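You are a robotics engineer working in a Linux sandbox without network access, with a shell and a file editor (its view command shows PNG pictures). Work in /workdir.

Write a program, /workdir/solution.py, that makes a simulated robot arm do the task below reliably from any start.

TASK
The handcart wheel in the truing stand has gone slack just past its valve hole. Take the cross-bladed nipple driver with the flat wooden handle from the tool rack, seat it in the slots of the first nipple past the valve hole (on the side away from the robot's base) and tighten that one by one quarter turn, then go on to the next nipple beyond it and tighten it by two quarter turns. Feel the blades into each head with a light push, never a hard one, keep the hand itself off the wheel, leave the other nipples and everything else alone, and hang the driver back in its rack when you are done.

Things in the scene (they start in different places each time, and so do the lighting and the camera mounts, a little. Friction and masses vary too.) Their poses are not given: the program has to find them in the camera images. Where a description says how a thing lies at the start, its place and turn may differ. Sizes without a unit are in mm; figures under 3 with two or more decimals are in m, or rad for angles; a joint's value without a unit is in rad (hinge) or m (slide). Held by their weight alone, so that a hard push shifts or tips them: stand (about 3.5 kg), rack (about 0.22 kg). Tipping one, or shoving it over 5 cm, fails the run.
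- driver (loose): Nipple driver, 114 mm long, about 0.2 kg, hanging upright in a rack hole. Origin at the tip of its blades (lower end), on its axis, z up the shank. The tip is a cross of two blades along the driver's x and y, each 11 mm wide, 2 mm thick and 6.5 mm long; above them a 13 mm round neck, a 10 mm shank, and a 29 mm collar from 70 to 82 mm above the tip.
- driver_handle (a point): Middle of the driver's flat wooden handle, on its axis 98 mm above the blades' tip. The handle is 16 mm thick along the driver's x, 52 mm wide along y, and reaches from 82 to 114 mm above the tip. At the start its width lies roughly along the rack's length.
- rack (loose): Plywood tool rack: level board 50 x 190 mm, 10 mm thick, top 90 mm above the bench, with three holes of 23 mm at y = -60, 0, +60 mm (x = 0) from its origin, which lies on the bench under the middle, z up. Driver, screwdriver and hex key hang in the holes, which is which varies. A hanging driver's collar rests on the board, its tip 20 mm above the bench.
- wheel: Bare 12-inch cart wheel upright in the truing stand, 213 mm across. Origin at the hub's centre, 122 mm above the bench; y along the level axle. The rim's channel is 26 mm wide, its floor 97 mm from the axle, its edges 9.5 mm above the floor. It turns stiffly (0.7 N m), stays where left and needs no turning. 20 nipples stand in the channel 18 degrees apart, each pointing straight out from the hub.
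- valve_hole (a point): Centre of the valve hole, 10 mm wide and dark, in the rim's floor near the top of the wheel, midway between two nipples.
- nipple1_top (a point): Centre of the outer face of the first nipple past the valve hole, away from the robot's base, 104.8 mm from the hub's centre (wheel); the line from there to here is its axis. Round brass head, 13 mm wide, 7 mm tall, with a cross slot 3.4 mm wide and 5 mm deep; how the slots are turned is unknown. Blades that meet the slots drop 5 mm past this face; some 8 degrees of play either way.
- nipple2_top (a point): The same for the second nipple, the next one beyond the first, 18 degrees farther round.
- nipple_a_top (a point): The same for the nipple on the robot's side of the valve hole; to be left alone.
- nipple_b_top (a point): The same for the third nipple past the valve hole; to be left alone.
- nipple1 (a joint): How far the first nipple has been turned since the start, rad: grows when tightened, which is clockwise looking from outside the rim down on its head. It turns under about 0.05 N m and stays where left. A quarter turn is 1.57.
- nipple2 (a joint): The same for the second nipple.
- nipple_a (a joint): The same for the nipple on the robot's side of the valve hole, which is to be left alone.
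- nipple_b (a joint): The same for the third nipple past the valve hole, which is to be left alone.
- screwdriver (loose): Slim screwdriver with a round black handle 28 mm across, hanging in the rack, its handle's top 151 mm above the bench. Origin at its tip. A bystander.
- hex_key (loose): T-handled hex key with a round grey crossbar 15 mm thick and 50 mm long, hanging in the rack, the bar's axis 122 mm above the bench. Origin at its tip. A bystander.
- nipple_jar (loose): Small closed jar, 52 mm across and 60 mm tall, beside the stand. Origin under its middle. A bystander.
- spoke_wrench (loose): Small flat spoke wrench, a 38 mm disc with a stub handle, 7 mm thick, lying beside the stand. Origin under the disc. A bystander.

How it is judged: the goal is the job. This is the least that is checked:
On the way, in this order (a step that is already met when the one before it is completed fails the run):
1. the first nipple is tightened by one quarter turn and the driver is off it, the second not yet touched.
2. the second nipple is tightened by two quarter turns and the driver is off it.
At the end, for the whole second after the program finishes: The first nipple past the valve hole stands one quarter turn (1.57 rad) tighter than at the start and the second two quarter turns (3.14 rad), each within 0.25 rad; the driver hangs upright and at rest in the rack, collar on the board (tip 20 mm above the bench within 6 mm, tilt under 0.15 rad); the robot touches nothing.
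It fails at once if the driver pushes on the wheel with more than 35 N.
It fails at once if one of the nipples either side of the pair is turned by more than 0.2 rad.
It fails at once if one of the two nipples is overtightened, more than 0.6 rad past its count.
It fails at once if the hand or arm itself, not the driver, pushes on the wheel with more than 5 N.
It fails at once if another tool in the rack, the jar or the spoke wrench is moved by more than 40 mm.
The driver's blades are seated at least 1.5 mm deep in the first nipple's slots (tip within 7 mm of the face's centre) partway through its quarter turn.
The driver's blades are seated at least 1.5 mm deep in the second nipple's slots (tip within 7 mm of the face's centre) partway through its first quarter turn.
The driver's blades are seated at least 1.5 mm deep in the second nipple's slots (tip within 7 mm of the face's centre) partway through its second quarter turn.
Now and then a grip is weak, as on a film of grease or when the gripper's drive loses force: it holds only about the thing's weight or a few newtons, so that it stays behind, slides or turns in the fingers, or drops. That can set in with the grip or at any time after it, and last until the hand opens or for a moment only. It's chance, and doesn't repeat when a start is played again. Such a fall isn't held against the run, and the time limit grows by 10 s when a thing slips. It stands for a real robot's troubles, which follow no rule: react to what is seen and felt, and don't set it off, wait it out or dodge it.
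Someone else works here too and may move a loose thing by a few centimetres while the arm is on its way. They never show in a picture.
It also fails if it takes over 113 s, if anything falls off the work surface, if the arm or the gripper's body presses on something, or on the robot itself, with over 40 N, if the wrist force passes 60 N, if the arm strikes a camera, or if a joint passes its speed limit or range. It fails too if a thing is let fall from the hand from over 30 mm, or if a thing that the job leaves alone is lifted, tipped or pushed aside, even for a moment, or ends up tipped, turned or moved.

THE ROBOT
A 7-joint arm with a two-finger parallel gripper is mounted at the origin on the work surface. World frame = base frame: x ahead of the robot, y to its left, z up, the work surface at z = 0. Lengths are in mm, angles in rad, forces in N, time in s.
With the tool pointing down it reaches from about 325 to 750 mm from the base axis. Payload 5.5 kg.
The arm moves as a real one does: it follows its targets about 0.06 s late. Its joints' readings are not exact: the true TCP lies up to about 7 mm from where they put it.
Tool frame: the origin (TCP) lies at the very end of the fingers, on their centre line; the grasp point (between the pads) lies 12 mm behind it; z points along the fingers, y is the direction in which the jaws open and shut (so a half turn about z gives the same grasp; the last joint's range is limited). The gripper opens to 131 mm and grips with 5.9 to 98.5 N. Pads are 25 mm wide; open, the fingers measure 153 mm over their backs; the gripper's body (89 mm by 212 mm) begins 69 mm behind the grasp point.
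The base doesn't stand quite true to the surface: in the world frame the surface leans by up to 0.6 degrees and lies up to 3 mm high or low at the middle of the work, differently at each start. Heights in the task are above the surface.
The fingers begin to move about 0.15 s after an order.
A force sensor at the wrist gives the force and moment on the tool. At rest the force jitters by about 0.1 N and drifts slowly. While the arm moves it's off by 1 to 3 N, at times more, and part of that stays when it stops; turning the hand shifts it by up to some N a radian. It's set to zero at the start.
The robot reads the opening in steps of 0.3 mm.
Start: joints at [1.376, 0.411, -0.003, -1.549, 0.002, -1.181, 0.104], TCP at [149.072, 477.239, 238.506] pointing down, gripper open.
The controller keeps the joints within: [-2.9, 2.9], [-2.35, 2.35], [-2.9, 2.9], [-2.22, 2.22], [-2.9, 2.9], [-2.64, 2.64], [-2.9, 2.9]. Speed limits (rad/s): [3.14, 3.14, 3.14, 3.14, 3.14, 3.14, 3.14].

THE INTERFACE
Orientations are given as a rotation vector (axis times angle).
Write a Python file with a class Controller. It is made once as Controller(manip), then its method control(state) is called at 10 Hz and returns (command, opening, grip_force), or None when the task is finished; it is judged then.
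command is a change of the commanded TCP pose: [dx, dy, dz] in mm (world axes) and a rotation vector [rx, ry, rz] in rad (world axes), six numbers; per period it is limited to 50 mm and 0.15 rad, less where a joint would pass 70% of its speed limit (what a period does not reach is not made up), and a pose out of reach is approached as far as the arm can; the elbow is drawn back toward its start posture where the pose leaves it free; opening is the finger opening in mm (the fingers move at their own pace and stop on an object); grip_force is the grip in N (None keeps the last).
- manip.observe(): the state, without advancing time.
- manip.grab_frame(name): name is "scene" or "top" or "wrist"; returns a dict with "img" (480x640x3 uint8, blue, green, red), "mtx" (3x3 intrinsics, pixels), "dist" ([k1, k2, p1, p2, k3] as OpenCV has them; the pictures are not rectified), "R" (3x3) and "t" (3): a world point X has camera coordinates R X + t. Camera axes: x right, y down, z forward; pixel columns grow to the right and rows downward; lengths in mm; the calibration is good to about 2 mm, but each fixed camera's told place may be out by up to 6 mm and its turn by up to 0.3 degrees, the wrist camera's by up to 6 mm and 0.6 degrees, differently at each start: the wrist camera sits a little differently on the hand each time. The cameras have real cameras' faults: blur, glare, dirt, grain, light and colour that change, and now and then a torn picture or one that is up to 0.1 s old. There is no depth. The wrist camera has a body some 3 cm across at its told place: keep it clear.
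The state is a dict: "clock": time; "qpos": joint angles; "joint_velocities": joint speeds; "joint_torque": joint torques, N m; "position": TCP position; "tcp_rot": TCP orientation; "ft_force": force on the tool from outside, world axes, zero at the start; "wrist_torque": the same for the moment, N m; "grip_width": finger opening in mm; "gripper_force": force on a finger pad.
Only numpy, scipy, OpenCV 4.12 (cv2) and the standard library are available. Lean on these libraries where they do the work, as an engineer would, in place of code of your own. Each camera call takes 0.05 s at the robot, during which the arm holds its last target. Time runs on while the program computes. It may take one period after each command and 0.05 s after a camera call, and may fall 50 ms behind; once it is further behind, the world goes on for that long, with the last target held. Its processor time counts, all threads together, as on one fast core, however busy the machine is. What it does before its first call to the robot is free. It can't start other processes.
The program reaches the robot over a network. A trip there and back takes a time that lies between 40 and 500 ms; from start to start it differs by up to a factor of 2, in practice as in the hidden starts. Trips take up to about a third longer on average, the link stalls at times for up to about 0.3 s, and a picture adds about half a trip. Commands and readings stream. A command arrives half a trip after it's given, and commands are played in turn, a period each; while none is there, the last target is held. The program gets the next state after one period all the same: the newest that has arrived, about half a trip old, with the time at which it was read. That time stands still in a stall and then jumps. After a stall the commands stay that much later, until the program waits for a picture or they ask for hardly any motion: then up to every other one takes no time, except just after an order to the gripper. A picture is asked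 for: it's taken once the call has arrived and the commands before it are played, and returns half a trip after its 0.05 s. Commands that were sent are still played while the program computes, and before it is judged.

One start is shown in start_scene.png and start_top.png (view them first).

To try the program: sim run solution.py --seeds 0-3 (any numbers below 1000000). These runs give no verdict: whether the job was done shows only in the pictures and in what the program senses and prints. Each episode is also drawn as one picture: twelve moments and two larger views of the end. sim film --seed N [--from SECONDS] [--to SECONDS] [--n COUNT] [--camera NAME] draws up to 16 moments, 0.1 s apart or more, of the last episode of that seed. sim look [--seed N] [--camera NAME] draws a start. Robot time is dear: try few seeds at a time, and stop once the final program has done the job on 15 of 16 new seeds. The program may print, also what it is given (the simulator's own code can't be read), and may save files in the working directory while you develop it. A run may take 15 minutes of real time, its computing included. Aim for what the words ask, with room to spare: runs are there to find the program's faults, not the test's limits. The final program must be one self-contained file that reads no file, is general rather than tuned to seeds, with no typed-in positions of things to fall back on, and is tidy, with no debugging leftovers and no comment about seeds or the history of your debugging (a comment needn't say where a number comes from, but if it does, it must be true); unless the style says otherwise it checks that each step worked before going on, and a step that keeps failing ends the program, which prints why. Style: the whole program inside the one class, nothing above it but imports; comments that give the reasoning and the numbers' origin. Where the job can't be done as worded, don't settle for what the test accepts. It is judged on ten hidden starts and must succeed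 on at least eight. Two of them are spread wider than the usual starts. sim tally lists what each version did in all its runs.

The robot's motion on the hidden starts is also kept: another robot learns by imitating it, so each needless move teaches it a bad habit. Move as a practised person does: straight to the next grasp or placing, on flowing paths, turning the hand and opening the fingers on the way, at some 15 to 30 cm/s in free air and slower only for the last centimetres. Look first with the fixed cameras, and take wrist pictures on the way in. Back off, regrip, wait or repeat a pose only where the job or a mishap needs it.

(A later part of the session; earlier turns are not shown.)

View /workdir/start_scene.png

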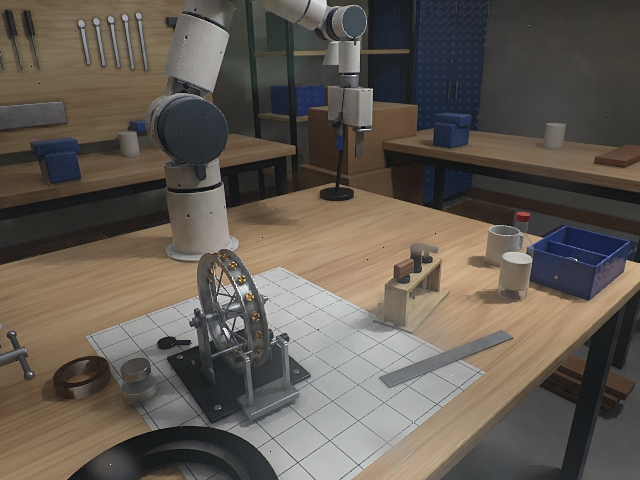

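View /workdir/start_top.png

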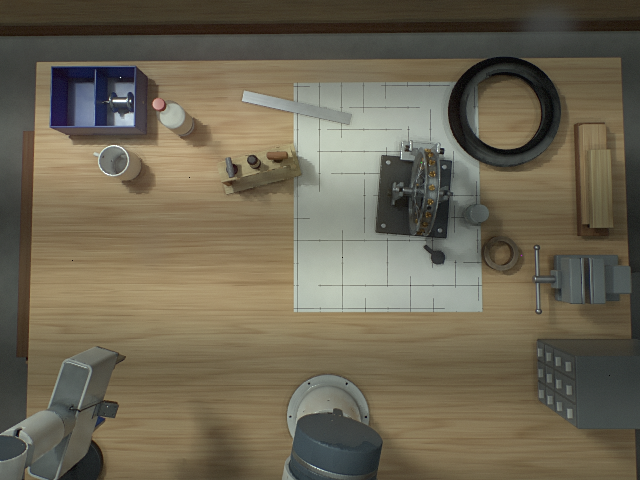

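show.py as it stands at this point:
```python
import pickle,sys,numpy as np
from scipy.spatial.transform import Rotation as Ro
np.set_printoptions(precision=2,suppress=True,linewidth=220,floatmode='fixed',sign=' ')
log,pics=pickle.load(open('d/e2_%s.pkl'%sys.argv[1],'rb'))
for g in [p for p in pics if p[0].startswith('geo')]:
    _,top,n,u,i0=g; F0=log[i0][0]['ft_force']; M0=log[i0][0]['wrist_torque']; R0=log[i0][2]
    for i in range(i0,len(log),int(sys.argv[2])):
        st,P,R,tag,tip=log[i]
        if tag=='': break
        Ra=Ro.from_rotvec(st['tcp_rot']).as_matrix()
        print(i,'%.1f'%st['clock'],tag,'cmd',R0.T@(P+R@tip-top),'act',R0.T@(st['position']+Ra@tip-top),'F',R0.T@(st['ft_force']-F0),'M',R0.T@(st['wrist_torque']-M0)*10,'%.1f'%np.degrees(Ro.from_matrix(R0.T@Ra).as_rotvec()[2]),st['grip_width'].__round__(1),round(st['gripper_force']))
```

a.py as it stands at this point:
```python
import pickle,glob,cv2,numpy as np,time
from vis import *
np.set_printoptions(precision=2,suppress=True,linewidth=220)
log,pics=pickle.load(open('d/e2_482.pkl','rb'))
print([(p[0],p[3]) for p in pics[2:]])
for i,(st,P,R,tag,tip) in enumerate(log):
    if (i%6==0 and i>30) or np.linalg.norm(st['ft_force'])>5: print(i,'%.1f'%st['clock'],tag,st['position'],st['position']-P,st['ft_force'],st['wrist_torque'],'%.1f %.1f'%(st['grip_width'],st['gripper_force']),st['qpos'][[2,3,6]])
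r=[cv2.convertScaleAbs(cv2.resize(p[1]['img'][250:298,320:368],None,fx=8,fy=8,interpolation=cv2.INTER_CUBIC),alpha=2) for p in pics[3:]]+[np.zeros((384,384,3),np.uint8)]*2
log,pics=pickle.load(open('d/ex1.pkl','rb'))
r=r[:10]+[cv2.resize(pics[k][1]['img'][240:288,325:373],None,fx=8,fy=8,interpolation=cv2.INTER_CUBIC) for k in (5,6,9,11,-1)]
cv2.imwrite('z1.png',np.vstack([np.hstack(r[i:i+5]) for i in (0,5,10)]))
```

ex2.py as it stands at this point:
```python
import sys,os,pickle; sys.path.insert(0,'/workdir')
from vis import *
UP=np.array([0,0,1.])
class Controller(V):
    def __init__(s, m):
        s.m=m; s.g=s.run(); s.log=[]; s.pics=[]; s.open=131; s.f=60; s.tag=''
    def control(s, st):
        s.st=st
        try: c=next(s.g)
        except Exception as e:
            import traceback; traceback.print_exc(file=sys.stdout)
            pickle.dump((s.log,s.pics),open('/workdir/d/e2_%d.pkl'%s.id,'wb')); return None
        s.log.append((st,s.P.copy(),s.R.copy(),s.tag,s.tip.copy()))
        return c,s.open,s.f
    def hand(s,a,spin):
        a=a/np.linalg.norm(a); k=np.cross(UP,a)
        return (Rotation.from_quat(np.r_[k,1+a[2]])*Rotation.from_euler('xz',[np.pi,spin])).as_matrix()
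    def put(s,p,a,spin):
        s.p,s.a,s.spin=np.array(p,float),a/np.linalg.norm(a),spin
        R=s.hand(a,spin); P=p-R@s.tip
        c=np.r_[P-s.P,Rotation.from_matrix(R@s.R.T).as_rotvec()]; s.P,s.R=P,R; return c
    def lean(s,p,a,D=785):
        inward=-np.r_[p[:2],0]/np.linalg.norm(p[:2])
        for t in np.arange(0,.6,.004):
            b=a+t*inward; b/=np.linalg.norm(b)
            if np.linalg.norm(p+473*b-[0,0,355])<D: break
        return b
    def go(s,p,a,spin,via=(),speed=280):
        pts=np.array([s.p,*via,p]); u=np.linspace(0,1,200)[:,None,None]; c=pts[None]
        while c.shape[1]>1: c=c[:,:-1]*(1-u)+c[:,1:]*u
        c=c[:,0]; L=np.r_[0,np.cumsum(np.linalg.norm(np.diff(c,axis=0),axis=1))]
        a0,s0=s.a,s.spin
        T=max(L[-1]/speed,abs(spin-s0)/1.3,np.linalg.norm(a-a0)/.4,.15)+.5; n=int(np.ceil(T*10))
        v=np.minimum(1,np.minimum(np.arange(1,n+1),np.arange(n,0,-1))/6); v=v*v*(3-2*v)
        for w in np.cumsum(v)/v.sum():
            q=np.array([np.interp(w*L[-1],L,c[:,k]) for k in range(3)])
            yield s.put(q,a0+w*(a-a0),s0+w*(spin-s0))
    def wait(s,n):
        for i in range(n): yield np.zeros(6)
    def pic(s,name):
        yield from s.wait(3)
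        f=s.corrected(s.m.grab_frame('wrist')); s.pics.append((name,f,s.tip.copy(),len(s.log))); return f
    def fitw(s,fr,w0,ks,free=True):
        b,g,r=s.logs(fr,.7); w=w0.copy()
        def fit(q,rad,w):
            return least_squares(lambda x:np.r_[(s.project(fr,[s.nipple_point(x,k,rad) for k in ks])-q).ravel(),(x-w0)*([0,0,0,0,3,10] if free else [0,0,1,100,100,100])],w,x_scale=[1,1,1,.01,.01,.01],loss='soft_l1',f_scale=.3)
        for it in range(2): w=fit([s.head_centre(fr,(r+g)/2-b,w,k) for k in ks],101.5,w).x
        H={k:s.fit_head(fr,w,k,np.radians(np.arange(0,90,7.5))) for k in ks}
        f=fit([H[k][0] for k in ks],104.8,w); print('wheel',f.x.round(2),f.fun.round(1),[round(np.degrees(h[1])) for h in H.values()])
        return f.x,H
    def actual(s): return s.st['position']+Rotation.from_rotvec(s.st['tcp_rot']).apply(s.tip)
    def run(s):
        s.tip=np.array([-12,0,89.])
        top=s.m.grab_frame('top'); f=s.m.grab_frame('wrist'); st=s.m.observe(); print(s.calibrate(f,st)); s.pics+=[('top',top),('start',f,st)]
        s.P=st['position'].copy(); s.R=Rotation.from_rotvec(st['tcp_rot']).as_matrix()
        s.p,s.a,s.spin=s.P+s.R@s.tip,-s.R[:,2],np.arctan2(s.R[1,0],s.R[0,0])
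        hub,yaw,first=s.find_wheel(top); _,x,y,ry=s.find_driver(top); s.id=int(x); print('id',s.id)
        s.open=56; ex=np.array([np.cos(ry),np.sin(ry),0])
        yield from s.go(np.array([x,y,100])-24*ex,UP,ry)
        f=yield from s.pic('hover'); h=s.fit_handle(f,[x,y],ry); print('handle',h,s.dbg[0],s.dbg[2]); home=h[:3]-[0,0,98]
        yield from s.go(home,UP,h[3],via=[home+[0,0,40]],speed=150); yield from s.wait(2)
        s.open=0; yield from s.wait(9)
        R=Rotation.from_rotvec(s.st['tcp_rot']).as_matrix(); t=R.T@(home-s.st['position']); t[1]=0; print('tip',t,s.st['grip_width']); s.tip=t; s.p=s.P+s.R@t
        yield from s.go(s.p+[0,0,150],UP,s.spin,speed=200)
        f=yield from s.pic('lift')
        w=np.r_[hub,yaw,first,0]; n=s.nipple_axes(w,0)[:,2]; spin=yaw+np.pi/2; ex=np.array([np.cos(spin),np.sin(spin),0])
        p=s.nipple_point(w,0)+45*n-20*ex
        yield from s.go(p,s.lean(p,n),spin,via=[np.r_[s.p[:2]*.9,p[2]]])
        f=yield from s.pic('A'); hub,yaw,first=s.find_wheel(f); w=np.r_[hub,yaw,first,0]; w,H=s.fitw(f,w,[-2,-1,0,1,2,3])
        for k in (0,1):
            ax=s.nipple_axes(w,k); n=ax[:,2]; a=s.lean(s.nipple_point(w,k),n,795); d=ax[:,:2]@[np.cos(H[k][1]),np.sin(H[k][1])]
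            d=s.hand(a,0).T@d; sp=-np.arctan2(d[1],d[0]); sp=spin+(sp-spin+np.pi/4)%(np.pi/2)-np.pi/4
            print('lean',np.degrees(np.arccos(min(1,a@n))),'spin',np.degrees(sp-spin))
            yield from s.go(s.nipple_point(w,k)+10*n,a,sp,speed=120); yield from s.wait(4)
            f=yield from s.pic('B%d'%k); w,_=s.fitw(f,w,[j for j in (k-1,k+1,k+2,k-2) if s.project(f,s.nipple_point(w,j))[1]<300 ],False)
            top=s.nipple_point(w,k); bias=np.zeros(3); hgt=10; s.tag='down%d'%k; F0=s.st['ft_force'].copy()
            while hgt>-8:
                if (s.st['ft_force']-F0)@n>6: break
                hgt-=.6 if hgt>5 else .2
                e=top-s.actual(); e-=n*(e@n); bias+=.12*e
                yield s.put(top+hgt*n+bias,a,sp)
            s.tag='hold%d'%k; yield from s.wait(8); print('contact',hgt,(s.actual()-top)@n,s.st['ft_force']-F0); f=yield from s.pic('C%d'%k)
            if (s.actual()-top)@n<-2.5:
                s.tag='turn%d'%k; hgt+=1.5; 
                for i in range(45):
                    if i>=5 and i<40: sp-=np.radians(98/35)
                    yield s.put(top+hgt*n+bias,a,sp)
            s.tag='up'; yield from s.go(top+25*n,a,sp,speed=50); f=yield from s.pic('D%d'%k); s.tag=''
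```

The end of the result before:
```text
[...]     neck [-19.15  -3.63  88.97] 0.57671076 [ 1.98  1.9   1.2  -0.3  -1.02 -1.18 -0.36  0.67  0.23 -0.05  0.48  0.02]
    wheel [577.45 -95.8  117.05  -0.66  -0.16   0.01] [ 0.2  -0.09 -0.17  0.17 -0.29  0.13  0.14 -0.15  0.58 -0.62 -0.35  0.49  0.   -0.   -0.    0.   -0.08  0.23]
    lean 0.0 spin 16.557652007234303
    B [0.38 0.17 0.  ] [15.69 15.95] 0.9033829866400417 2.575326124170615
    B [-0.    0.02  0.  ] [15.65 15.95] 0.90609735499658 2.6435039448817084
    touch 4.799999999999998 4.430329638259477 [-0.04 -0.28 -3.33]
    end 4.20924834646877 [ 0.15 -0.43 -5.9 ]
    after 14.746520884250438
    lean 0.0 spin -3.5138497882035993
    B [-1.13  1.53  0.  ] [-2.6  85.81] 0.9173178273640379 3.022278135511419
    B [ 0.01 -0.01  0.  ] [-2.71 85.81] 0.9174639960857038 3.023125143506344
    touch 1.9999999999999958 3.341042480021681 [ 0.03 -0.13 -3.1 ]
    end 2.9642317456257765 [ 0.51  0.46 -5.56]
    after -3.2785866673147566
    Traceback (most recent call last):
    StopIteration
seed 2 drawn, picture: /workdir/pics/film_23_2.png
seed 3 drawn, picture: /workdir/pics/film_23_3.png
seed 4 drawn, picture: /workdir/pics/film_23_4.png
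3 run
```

```bash
cd /workdir; python3 show.py 527 2 | sed -n '18,105p'; python3 show.py 492 2 | sed -n '1,40p'; cat > a.py <<'E'
import pickle,glob,cv2,numpy as np,time
rows=[]
for i in (527,587,492):
    log,pics=pickle.load(open('d/e2_%d.pkl'%i,'rb'))
    d={p[0]:p[1] for p in pics}; r=[]
    for k in ('lift','A','B0','C0','C1'):
        r.append(cv2.convertScaleAbs(cv2.resize(d[k]['img'][225:321,300:396],None,fx=4,fy=4,interpolation=cv2.INTER_CUBIC),alpha=1.6))
    rows.append(np.hstack(r))
cv2.imwrite('z1.png',np.vstack(rows))
E
python3 a.py
```

View /workdir/z1.png

```text
157 18.0 down0 cmd [-0.03 -0.68 -0.00] act [ 0.15  0.15 -0.73] F [ 0.15 -0.04  0.02] M [-0.08  0.32 -0.15] 0.0 15.7 60
159 18.2 down0 cmd [-0.13 -0.69  0.40] act [ 0.03  0.19 -0.43] F [ 0.09  0.25  0.13] M [-0.11  0.26 -0.09] 0.0 15.7 60
161 18.4 down0 cmd [-0.23 -0.72  0.80] act [-0.09  0.24 -0.11] F [ 0.27  0.12  0.10] M [-0.07  0.46 -0.05] 0.1 15.7 60
163 18.6 down0 cmd [-0.32 -0.74  1.20] act [-0.18  0.28  0.15] F [ 0.27  0.01 -0.09] M [-0.10  0.32 -0.06] 0.1 15.7 60
165 18.8 down0 cmd [-0.42 -0.77  1.60] act [-0.29  0.30  0.51] F [ 0.51  0.24 -0.21] M [-0.25  0.25 -0.00] 0.1 15.7 60
167 19.0 down0 cmd [-0.55 -0.71  2.00] act [-0.38 -0.13  1.56] F [ 0.52  0.02  0.13] M [-0.15  0.32 -0.16] 0.1 15.7 60
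169 19.2 down0 cmd [-0.70 -0.63  2.40] act [-0.48 -0.17  2.09] F [ 0.28 -0.07  0.07] M [-0.01  0.31 -0.16] 0.1 15.7 60
171 19.4 down0 cmd [-0.85 -0.54  2.80] act [-0.63 -0.12  2.54] F [ 0.40  0.04  0.07] M [ 0.06  0.28 -0.17] 0.0 15.7 60
173 19.6 down0 cmd [-1.00 -0.46  3.20] act [-0.78 -0.04  2.93] F [ 0.11 -0.22 -0.47] M [ 0.17  0.56 -0.19] 0.0 15.7 60
175 19.8 hold0 cmd [-1.00 -0.46  3.20] act [-0.97  0.23  3.09] F [ 0.84 -0.47 -3.86] M [ 1.40  1.55 -0.08] 0.0 15.7 60
177 20.0 hold0 cmd [-1.00 -0.46  3.20] act [-1.10  0.41  3.25] F [ 1.48 -0.97 -8.34] M [ 3.44  3.74 -0.00] 0.0 15.7 60
179 20.2 hold0 cmd [-1.00 -0.46  3.20] act [-1.07  0.42  3.28] F [ 1.54 -1.06 -9.13] M [ 3.51  3.41  0.14] 0.0 15.7 60
181 20.4 adm0 cmd [-0.94 -0.52  2.99] act [-1.07  0.43  3.30] F [ 1.51 -1.31 -9.86] M [ 3.77  3.30 -0.06] 0.0 15.7 60
183 20.6 adm0 cmd [-0.88 -0.59  2.77] act [-1.08  0.44  3.31] F [  1.68  -1.33 -10.19] M [ 4.09  3.78  0.10] 0.0 15.7 60
185 20.8 adm0 cmd [-0.80 -0.66  2.53] act [-1.11  0.46  3.32] F [  1.89  -1.52 -10.64] M [ 4.61  4.44  0.16] -0.0 15.7 60
187 21.0 adm0 cmd [-0.73 -0.73  2.27] act [-1.09  0.48  3.33] F [  1.75  -1.51 -10.99] M [ 5.00  4.09  0.04] -0.0 15.7 60
189 21.2 adm0 cmd [-0.65 -0.81  2.01] act [-1.08  0.49  3.34] F [  1.69  -1.78 -11.22] M [ 5.40  4.06  0.09] -0.0 15.7 60
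191 21.4 adm0 cmd [-0.58 -0.89  1.74] act [-1.08  0.51  3.34] F [  1.62  -1.75 -11.21] M [ 5.87  3.94  0.03] -0.1 15.7 60
193 21.6 adm0 cmd [-0.52 -0.98  1.47] act [-1.07  0.52  3.34] F [  1.49  -1.99 -11.53] M [ 6.08  3.83 -0.01] -0.1 15.7 60
195 21.8 adm0 cmd [-0.45 -1.07  1.19] act [-1.06  0.53  3.35] F [  1.57  -2.02 -11.58] M [ 6.31  3.55 -0.06] -0.1 15.7 60
197 22.0 adm0 cmd [-0.38 -1.15  0.90] act [-1.06  0.54  3.35] F [  1.50  -1.96 -11.65] M [ 6.69  3.45  0.17] -0.1 15.7 60
199 22.2 adm0 cmd [-0.33 -1.24  0.63] act [-1.05  0.52  3.35] F [  1.36  -1.95 -11.42] M [ 6.01  3.36 -0.00] -0.1 15.7 60
201 22.4 adm0 cmd [-0.27 -1.31  0.36] act [-1.04  0.45  3.33] F [  1.19  -1.31 -10.93] M [ 4.26  2.93  0.06] -0.1 15.7 60
203 22.6 adm0 cmd [-0.22 -1.36  0.12] act [-1.02  0.38  3.33] F [  1.20  -0.79 -10.58] M [ 2.65  2.69  0.04] -0.1 15.7 60
205 22.8 adm0 cmd [-0.18 -1.39 -0.12] act [-1.02  0.33  3.31] F [  0.81  -0.43 -10.30] M [ 1.39  2.37 -0.01] -0.2 15.7 60
207 23.0 adm0 cmd [-0.14 -1.40 -0.33] act [-1.00  0.27  3.31] F [ 1.07 -0.07 -9.83] M [ 0.13  1.92 -0.18] -0.1 15.7 60
209 23.2 adm0 cmd [-0.10 -1.40 -0.53] act [-0.98  0.22  3.30] F [ 0.76  0.47 -9.49] M [-1.34  1.47 -0.18] -0.2 15.7 60
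211 23.4 adm0 cmd [-0.07 -1.38 -0.72] act [-0.97  0.16  3.29] F [ 0.87  0.77 -9.11] M [-2.56  0.99 -0.03] -0.2 15.7 60
213 23.6 adm0 cmd [-0.04 -1.34 -0.90] act [-0.96  0.11  3.28] F [ 0.68  1.39 -9.01] M [-3.79  0.73 -0.12] -0.2 15.7 60
215 23.8 adm0 cmd [-0.02 -1.29 -1.07] act [-0.94  0.06  3.27] F [ 0.50  1.43 -8.72] M [-4.84  0.32 -0.35] -0.2 15.7 60
217 24.0 adm0 cmd [-0.02 -1.24 -1.01] act [-0.56 -1.11  2.80] F [-0.32  1.84  0.36] M [-6.82 -0.28 -0.19] -0.1 15.7 60
219 24.2 adm0 cmd [-0.01 -1.14 -0.81] act [-0.17 -1.16  0.78] F [-0.00  2.95  0.17] M [-8.09  0.32 -0.27] -0.0 15.7 60
221 24.4 adm0 cmd [-0.00 -1.03 -0.61] act [-0.12 -1.21  0.16] F [ 0.05  2.92  0.66] M [-9.03  0.31 -0.30] -0.0 15.7 60
223 24.6 adm0 cmd [-0.00 -0.92 -0.41] act [-0.12 -1.24  0.14] F [-0.03  3.18  0.62] M [-9.47  0.13 -0.30] 0.0 15.7 60
225 24.8 adm0 cmd [ 0.00 -0.81 -0.20] act [-0.11 -1.23  0.14] F [ 0.07  3.05  0.64] M [-9.31  0.04 -0.36] 0.0 15.7 60
227 25.0 adm0 cmd [ 0.03 -0.75 -0.02] act [-0.37 -1.02 -0.09] F [ 0.64  1.58  0.12] M [-4.88  1.11 -0.30] 0.1 15.7 60
229 25.2 adm0 cmd [ 0.04 -0.70  0.18] act [-0.06 -0.91 -0.07] F [ 0.08  1.04  0.24] M [-2.85 -0.12 -0.24] 0.0 15.7 60
231 25.4 adm0 cmd [ 0.04 -0.70  0.18] act [-0.07 -0.89 -0.09] F [ 0.18  0.93  0.19] M [-2.41  0.21 -0.06] 0.0 15.7 60
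233 25.6 turn0 cmd [ 0.04 -0.70  0.22] act [-0.07 -0.82 -0.08] F [ 0.03  0.44 -0.08] M [-1.18  0.16  0.03] 0.0 15.7 60
235 26.1 turn0 cmd [ 0.03 -0.71  0.32] act [-0.16 -0.04 -0.03] F [-0.51 -0.11 -0.32] M [ 0.47  0.36 -0.09] 0.4 15.7 60
237 26.3 turn0 cmd [ 0.02 -0.77  0.43] act [ 0.15  0.61  0.98] F [-0.58 -1.56  0.07] M [ 4.07 -1.64  0.03] 4.3 15.7 60
239 26.5 turn0 cmd [ 0.03 -0.84  0.51] act [-0.23  0.43  1.12] F [-0.18 -1.78 -0.36] M [ 6.28 -0.96 -0.02] 8.5 15.7 60
241 26.7 turn0 cmd [ 0.02 -0.96  0.58] act [-0.38  0.33  1.24] F [-0.67 -3.35 -1.30] M [ 8.66 -0.74 -0.13] 13.0 15.7 60
243 26.9 turn0 cmd [ 0.01 -1.10  0.60] act [-0.41  0.37  1.32] F [-0.43 -3.34 -1.67] M [10.18 -0.76 -0.40] 17.0 15.7 60
245 27.1 turn0 cmd [ 0.02 -1.26  0.64] act [-0.45  0.37  1.42] F [ 0.25 -3.71 -1.44] M [10.92 -0.45 -0.34] 21.8 15.7 60
247 27.3 turn0 cmd [ 0.03 -1.40  0.69] act [-0.47  0.36  1.50] F [ 0.33 -3.34 -1.71] M [11.52 -0.39 -0.32] 25.9 15.7 60
249 27.5 turn0 cmd [ 0.02 -1.57  0.71] act [-0.49  0.38  1.59] F [ 0.07 -3.50 -1.56] M [11.96 -0.44 -0.34] 30.3 15.7 60
251 27.7 turn0 cmd [ 0.02 -1.73  0.74] act [-0.51  0.32  1.67] F [ 0.51 -3.59 -2.21] M [11.64 -0.49 -0.26] 34.6 15.7 60
253 27.9 turn0 cmd [ 0.01 -1.89  0.78] act [-0.53  0.27  1.68] F [ 0.02 -3.63 -1.34] M [10.91 -0.32 -0.33] 39.2 15.7 60
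255 28.1 turn0 cmd [ 0.01 -2.03  0.81] act [-0.53  0.18  1.73] F [-0.44 -3.51 -2.11] M [10.56 -0.18 -0.47] 43.3 15.7 60
257 28.3 turn0 cmd [-0.01 -2.14  0.83] act [-0.54  0.14  1.76] F [-0.58 -3.05 -2.05] M [10.28 -0.05 -0.42] 47.7 15.7 60
259 28.5 turn0 cmd [-0.00 -2.26  0.86] act [-0.56  0.10  1.81] F [ 0.37 -2.70 -1.45] M [10.00  0.50 -0.35] 51.8 15.7 60
261 28.7 turn0 cmd [ 0.00 -2.33  0.99] act [-0.55 -0.07  1.74] F [-0.02 -1.19  0.58] M [ 7.17 -0.11 -0.56] 55.4 15.7 60
263 28.9 turn0 cmd [ 0.01 -2.43  1.08] act [-0.54 -0.09  1.76] F [ 0.04 -2.68 -0.26] M [ 7.10 -0.56 -0.61] 59.9 15.7 60
265 29.1 turn0 cmd [ 0.01 -2.54  1.15] act [-0.57 -0.07  1.83] F [-0.19 -2.36 -1.09] M [ 8.18  0.19 -0.49] 64.4 15.7 60
267 29.3 turn0 cmd [-0.01 -2.64  1.18] act [-0.57 -0.12  1.87] F [ 0.13 -2.11 -1.03] M [ 7.54  0.54 -0.56] 68.8 15.7 60
269 29.5 turn0 cmd [ 0.01 -2.74  1.21] act [-0.57 -0.15  1.94] F [ 0.72 -2.15 -2.02] M [ 7.64  0.91 -0.66] 73.0 15.7 60
271 29.7 turn0 cmd [ 0.02 -2.84  1.23] act [-0.58 -0.20  1.95] F [ 0.62 -2.73 -2.47] M [ 7.04  1.21 -0.63] 77.3 15.7 60
273 29.9 turn0 cmd [ 0.01 -2.96  1.29] act [-0.58 -0.25  1.99] F [-0.69 -2.85 -0.72] M [ 6.72  1.32 -0.47] 81.7 15.7 60
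275 30.1 turn0 cmd [ 0.00 -3.05  1.33] act [-0.58 -0.30  2.03] F [-0.04 -1.98 -1.66] M [ 6.28  1.56 -0.62] 86.2 15.7 60
277 30.3 turn0 cmd [ 0.03 -3.15  1.37] act [-0.58 -0.33  2.06] F [ 0.43 -1.47 -1.30] M [ 6.03  2.03 -0.73] 90.4 15.7 60
279 30.5 turn0 cmd [ 0.06 -3.24  1.40] act [-0.58 -0.37  2.10] F [ 0.73 -1.98 -2.31] M [ 5.71  2.13 -0.76] 94.7 15.7 60
281 30.6 turn0 cmd [ 0.08 -3.35  1.42] act [-0.56 -0.39  2.13] F [ 0.17 -2.46 -2.14] M [ 5.36  2.21 -0.50] 97.3 15.7 60
283 30.9 turn0 cmd [ 0.11 -3.42  1.45] act [-0.71 -0.55  2.12] F [ 1.42 -1.00 -1.34] M [ 2.11  5.79 -0.42] 98.1 15.7 60
285 31.1 turn0 cmd [ 0.11 -3.43  1.48] act [-0.40 -0.88  2.91] F [-0.65  1.09 -1.86] M [-4.50 -1.06 -0.63] 98.1 15.7 60
287 31.3 turn0 cmd [ 0.08 -3.33  1.65] act [-0.41 -1.22  2.29] F [-0.58  3.22  1.61] M [-10.80  -0.21  -0.73] 98.1 15.7 60
289 31.5 up cmd [ 0.08 -3.33  0.26] act [-0.44 -1.40  1.89] F [ 0.21  4.11  1.65] M [-13.84   1.06  -0.26] 98.0 15.7 60
291 31.7 up cmd [ 0.08 -3.33 -4.92] act [-0.49 -1.52  1.90] F [ 0.76  4.52  0.72] M [-16.48   2.65  -0.31] 98.0 15.7 60
293 31.9 up cmd [  0.08  -3.33 -11.87] act [-0.49 -1.52  1.78] F [ 0.85  4.47  1.94] M [-15.79   2.50  -0.25] 98.0 15.7 60
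295 32.1 up cmd [  0.08  -3.33 -15.04] act [-0.59 -2.16 -0.85] F [ 0.24  6.05  1.86] M [-22.16   2.47  -0.10] 98.0 15.7 60
297 32.3 up cmd [  0.13  -3.66 -15.35] act [-1.02 -5.84 -7.42] F [ 0.91 -0.02 -0.76] M [-1.04  0.12 -0.09] 98.1 15.7 60
299 32.5 up cmd [  0.60  -7.00 -15.35] act [ -0.86  -3.57 -12.51] F [-0.10 -0.24 -0.25] M [-0.62  0.08 -0.01] 98.1 15.7 60
301 32.7 up cmd [  1.52 -13.52 -15.35] act [ -0.77  -2.73 -14.69] F [-0.19 -0.53  0.17] M [-0.19 -0.06 -0.18] 98.0 15.7 60
303 32.9 up cmd [  1.99 -16.87 -15.35] act [ -0.65  -1.56 -16.18] F [-0.57  0.34 -0.09] M [-1.62 -0.07 -0.07] 98.0 15.7 60
305 33.1 up cmd [  2.03 -17.19 -15.35] act [ -0.78  -9.60 -15.41] F [-0.42 -0.48  0.50] M [-0.41  0.18 -0.02] 98.2 15.7 60
307 33.3 up cmd [  2.03 -17.19 -15.35] act [  0.43 -14.80 -15.30] F [ 0.15 -0.75  0.46] M [-0.12  0.34 -0.10] 98.1 15.7 60
342 37.6 down1 cmd [ 2.07 -0.51 -6.80] act [ 2.04  0.06 -6.30] F [ 0.00  0.00  0.00] M [ 0.00  0.00  0.00] 0.0 15.7 60
344 37.6 down1 cmd [ 1.93 -0.55 -6.40] act [ 2.01 -0.06 -6.27] F [ 0.08  0.14 -0.15] M [-0.00  0.00  0.05] 0.0 15.7 60
346 38.0 down1 cmd [ 1.80 -0.44 -6.00] act [ 1.90 -0.88 -6.25] F [ 0.01  0.19 -0.51] M [-0.35 -0.32 -0.02] 0.0 15.7 60
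348 38.2 down1 cmd [ 1.68 -0.33 -5.60] act [ 1.87 -0.73 -6.67] F [ 0.40 -0.07  0.39] M [ 0.09 -0.27  0.15] 0.0 15.7 60
350 38.4 down1 cmd [ 1.66 -0.39 -5.20] act [ 1.71  0.06 -7.59] F [ 0.50  0.14 -0.11] M [ 0.13 -0.05  0.09] 0.0 15.7 60
352 38.6 down1 cmd [ 1.64 -0.51 -4.80] act [ 1.59  0.22 -6.26] F [ 0.30  0.11  0.36] M [ 0.23  0.01  0.09] 0.0 15.7 60
354 38.8 down1 cmd [ 1.54 -0.60 -4.40] act [ 1.53  0.22 -5.20] F [ 0.25 -0.14  0.40] M [ 0.03 -0.07  0.11] 0.0 15.7 60
356 39.0 down1 cmd [ 1.40 -0.66 -4.00] act [ 1.55  0.09 -4.66] F [ 0.22 -0.06  0.14] M [ 0.03 -0.04  0.11] 0.0 15.7 60
358 39.1 down1 cmd [ 1.24 -0.69 -3.60] act [ 1.47 -0.05 -4.20] F [ 0.56  0.09  0.17] M [ 0.01 -0.27  0.15] 0.0 15.7 60
360 39.4 down1 cmd [ 1.08 -0.69 -3.20] act [ 1.33 -0.13 -3.75] F [ 0.19  0.02  0.14] M [ 0.31  0.05  0.01] 0.0 15.7 60
362 39.6 down1 cmd [ 0.95 -0.71 -2.80] act [ 1.15 -0.02 -3.47] F [ 0.24 -0.04  0.25] M [ 0.17 -0.12 -0.01] 0.0 15.7 60
364 39.8 down1 cmd [ 0.81 -0.71 -2.40] act [ 1.01 -0.10 -3.01] F [ 0.24 -0.16  0.18] M [ 0.10  0.16  0.26] 0.0 15.7 60
115 14.4 down0 cmd [ 2.02 -0.34 -6.80] act [ 2.50 -0.20 -6.37] F [ 0.00  0.00  0.00] M [ 0.00  0.00  0.00] 0.0 15.7 60
117 14.6 down0 cmd [ 1.73 -0.35 -6.40] act [ 2.92 -0.12 -6.29] F [-0.05  0.08 -0.12] M [-0.09 -0.36 -0.19] 0.0 15.7 60
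119 14.8 down0 cmd [ 1.32 -0.42 -6.00] act [ 3.59  0.33 -6.26] F [-0.43  0.27 -0.24] M [ 0.01 -0.40 -0.05] -0.0 15.7 60
121 15.0 down0 cmd [ 0.77 -0.60 -5.60] act [ 4.19  0.83 -6.24] F [-0.12  0.06 -0.38] M [ 0.21 -0.28 -0.02] -0.1 15.7 60
123 15.2 down0 cmd [ 0.29 -0.93 -5.20] act [ 3.33  1.71 -6.11] F [-0.31  0.18 -0.33] M [ 0.13 -0.05 -0.17] 0.0 15.7 60
125 15.4 down0 cmd [ 0.04 -1.17 -4.80] act [ 1.76  0.43 -4.63] F [ 0.00  0.33 -0.90] M [ 0.16  0.15 -0.15] 0.1 15.7 60
127 15.6 hold0 cmd [ 0.04 -1.17 -4.80] act [ 1.45  0.47 -4.18] F [ 0.91  0.14 -5.30] M [-0.31  2.94 -0.15] 0.1 15.7 60
129 15.8 hold0 cmd [ 0.04 -1.17 -4.80] act [ 1.41  0.38 -3.81] F [ 1.29  0.43 -8.35] M [-1.34  4.50 -0.23] 0.0 15.7 60
131 16.0 hold0 cmd [ 0.04 -1.17 -4.80] act [ 1.46  0.37 -3.72] F [ 1.24  0.53 -8.98] M [-1.42  3.55 -0.13] 0.0 15.7 60
133 16.2 adm0 cmd [ 0.07 -1.17 -4.98] act [ 1.42  0.43 -3.67] F [ 1.46  0.27 -9.47] M [-0.91  4.65 -0.10] -0.0 15.7 60
135 16.4 adm0 cmd [ 0.11 -1.18 -5.18] act [ 1.43  0.44 -3.62] F [ 1.46  0.18 -9.75] M [-0.51  4.47 -0.15] -0.0 15.7 60
137 16.6 adm0 cmd [ 0.14 -1.18 -5.38] act [ 1.46  0.48 -3.59] F [ 1.13  0.21 -9.87] M [ 0.10  3.82 -0.11] -0.0 15.7 60
139 16.8 adm0 cmd [ 0.17 -1.19 -5.60] act [ 1.49  0.52 -3.56] F [  1.29  -0.15 -10.12] M [ 0.64  3.41 -0.03] -0.0 15.7 60
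141 17.0 adm0 cmd [ 0.19 -1.21 -5.82] act [ 1.51  0.56 -3.54] F [  1.08  -0.33 -10.58] M [ 1.32  3.17  0.01] -0.1 15.7 60
143 17.2 adm0 cmd [ 0.21 -1.24 -6.01] act [ 1.53  0.58 -3.68] F [ 0.75 -0.47 -8.33] M [ 1.35  2.34  0.11] -0.1 15.7 60
145 17.4 adm0 cmd [ 0.21 -1.27 -6.14] act [ 1.55  0.62 -3.80] F [ 0.64 -0.51 -7.85] M [ 1.79  1.79  0.00] -0.1 15.7 60
147 17.6 adm0 cmd [ 0.22 -1.30 -6.25] act [ 1.57  0.64 -3.87] F [ 0.71 -0.43 -7.37] M [ 2.25  1.54  0.05] -0.1 15.7 60
149 17.8 adm0 cmd [ 0.22 -1.30 -6.24] act [ 1.49  0.42 -4.38] F [ 0.57  0.65 -2.54] M [-1.08  1.61 -0.22] -0.1 15.7 60
151 18.0 adm0 cmd [ 0.19 -1.30 -6.06] act [ 0.83 -0.70 -4.84] F [-0.14 -0.01 -0.09] M [ 0.05 -0.25  0.16] 0.0 15.7 60
153 18.2 adm0 cmd [ 0.17 -1.30 -5.88] act [ 1.00 -0.63 -5.34] F [-0.11  0.29 -0.01] M [-0.09 -0.18 -0.20] 0.0 15.7 60
155 18.4 adm0 cmd [ 0.14 -1.30 -5.68] act [ 0.83 -0.44 -5.49] F [-0.39  0.35  0.45] M [-0.16 -0.34 -0.04] 0.0 15.7 60
157 18.6 adm0 cmd [ 0.11 -1.31 -5.49] act [ 0.81 -0.41 -5.49] F [-0.32  0.15  0.07] M [-0.14 -0.19 -0.20] 0.0 15.7 60
159 18.8 adm0 cmd [ 0.08 -1.30 -5.30] act [ 0.77 -0.46 -5.42] F [-0.25  0.55  0.07] M [-0.21 -0.16 -0.09] 0.0 15.7 60
161 19.0 adm0 cmd [ 0.05 -1.30 -5.11] act [ 0.58 -0.95 -5.11] F [-0.34  0.13 -0.08] M [-0.13 -0.25 -0.11] 0.0 15.7 60
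163 19.2 adm0 cmd [ 0.02 -1.31 -4.92] act [ 0.75 -0.62 -4.94] F [-0.05  0.05  0.05] M [-0.17 -0.18 -0.11] 0.0 15.7 60
165 19.4 adm0 cmd [-0.01 -1.31 -4.73] act [ 0.83 -0.41 -4.78] F [-0.29  0.17 -0.11] M [-0.04 -0.08 -0.05] 0.0 15.7 60
167 19.6 adm0 cmd [-0.03 -1.32 -4.55] act [ 0.87 -0.30 -4.68] F [-0.24  0.04 -0.69] M [ 0.32 -0.34 -0.06] 0.0 15.7 60
169 19.8 adm0 cmd [-0.06 -1.33 -4.42] act [ 0.89 -0.24 -4.59] F [-0.04 -0.41 -1.72] M [ 0.99 -0.48 -0.20] 0.0 15.7 60
171 20.0 adm0 cmd [-0.08 -1.36 -4.32] act [ 0.90 -0.19 -4.50] F [-0.15 -0.40 -2.72] M [ 1.50 -0.35  0.01] 0.0 15.7 60
173 20.1 adm0 cmd [-0.10 -1.39 -4.27] act [ 0.90 -0.18 -4.42] F [-0.13 -0.47 -3.49] M [ 1.95 -0.29 -0.11] 0.0 15.7 60
175 20.4 adm0 cmd [-0.12 -1.41 -4.24] act [ 0.80 -0.05 -4.37] F [ 0.11 -0.38 -4.01] M [ 2.07  0.63  0.08] 0.0 15.7 60
177 20.6 adm0 cmd [-0.13 -1.44 -4.24] act [ 0.78 -0.05 -4.31] F [ 0.35 -0.40 -4.99] M [ 1.84  0.94 -0.07] 0.0 15.7 60
179 20.8 adm0 cmd [-0.13 -1.46 -4.25] act [ 0.76 -0.08 -4.26] F [ 0.41 -0.32 -5.20] M [ 1.58  1.35 -0.02] 0.0 15.7 60
181 21.0 adm0 cmd [-0.12 -1.48 -4.29] act [ 0.75 -0.10 -4.22] F [ 0.55 -0.18 -5.81] M [ 1.17  1.45  0.05] 0.0 15.7 60
183 21.2 adm0 cmd [-0.12 -1.48 -4.29] act [ 0.75 -0.13 -4.20] F [ 0.49 -0.29 -6.16] M [ 0.67  1.48 -0.06] 0.0 15.7 60
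185 21.4 turn0 cmd [-0.12 -1.49 -4.36] act [ 0.75 -0.15 -4.18] F [ 0.51 -0.17 -6.27] M [ 0.37  1.45 -0.02] 0.0 15.7 60
187 21.9 turn0 cmd [-0.12 -1.49 -4.51] act [ 0.76 -0.17 -4.15] F [ 0.66  0.23 -6.54] M [-0.00  1.45 -0.23] 0.0 15.7 60
189 22.1 turn0 cmd [-0.08 -1.47 -4.75] act [ 0.80 -0.65 -3.78] F [  1.88   0.47 -10.41] M [-2.46  5.55 -0.09] 3.4 15.7 60
191 22.3 turn0 cmd [-0.01 -1.48 -5.02] act [ 0.47 -0.40 -3.80] F [ 1.39  0.36 -9.19] M [ 0.91  3.68 -0.04] 7.4 15.7 60
193 22.5 turn0 cmd [ 0.03 -1.52 -5.31] act [ 0.12 -0.05 -3.88] F [  1.63  -1.48 -10.11] M [ 3.67  2.13 -0.03] 11.4 15.7 60
```

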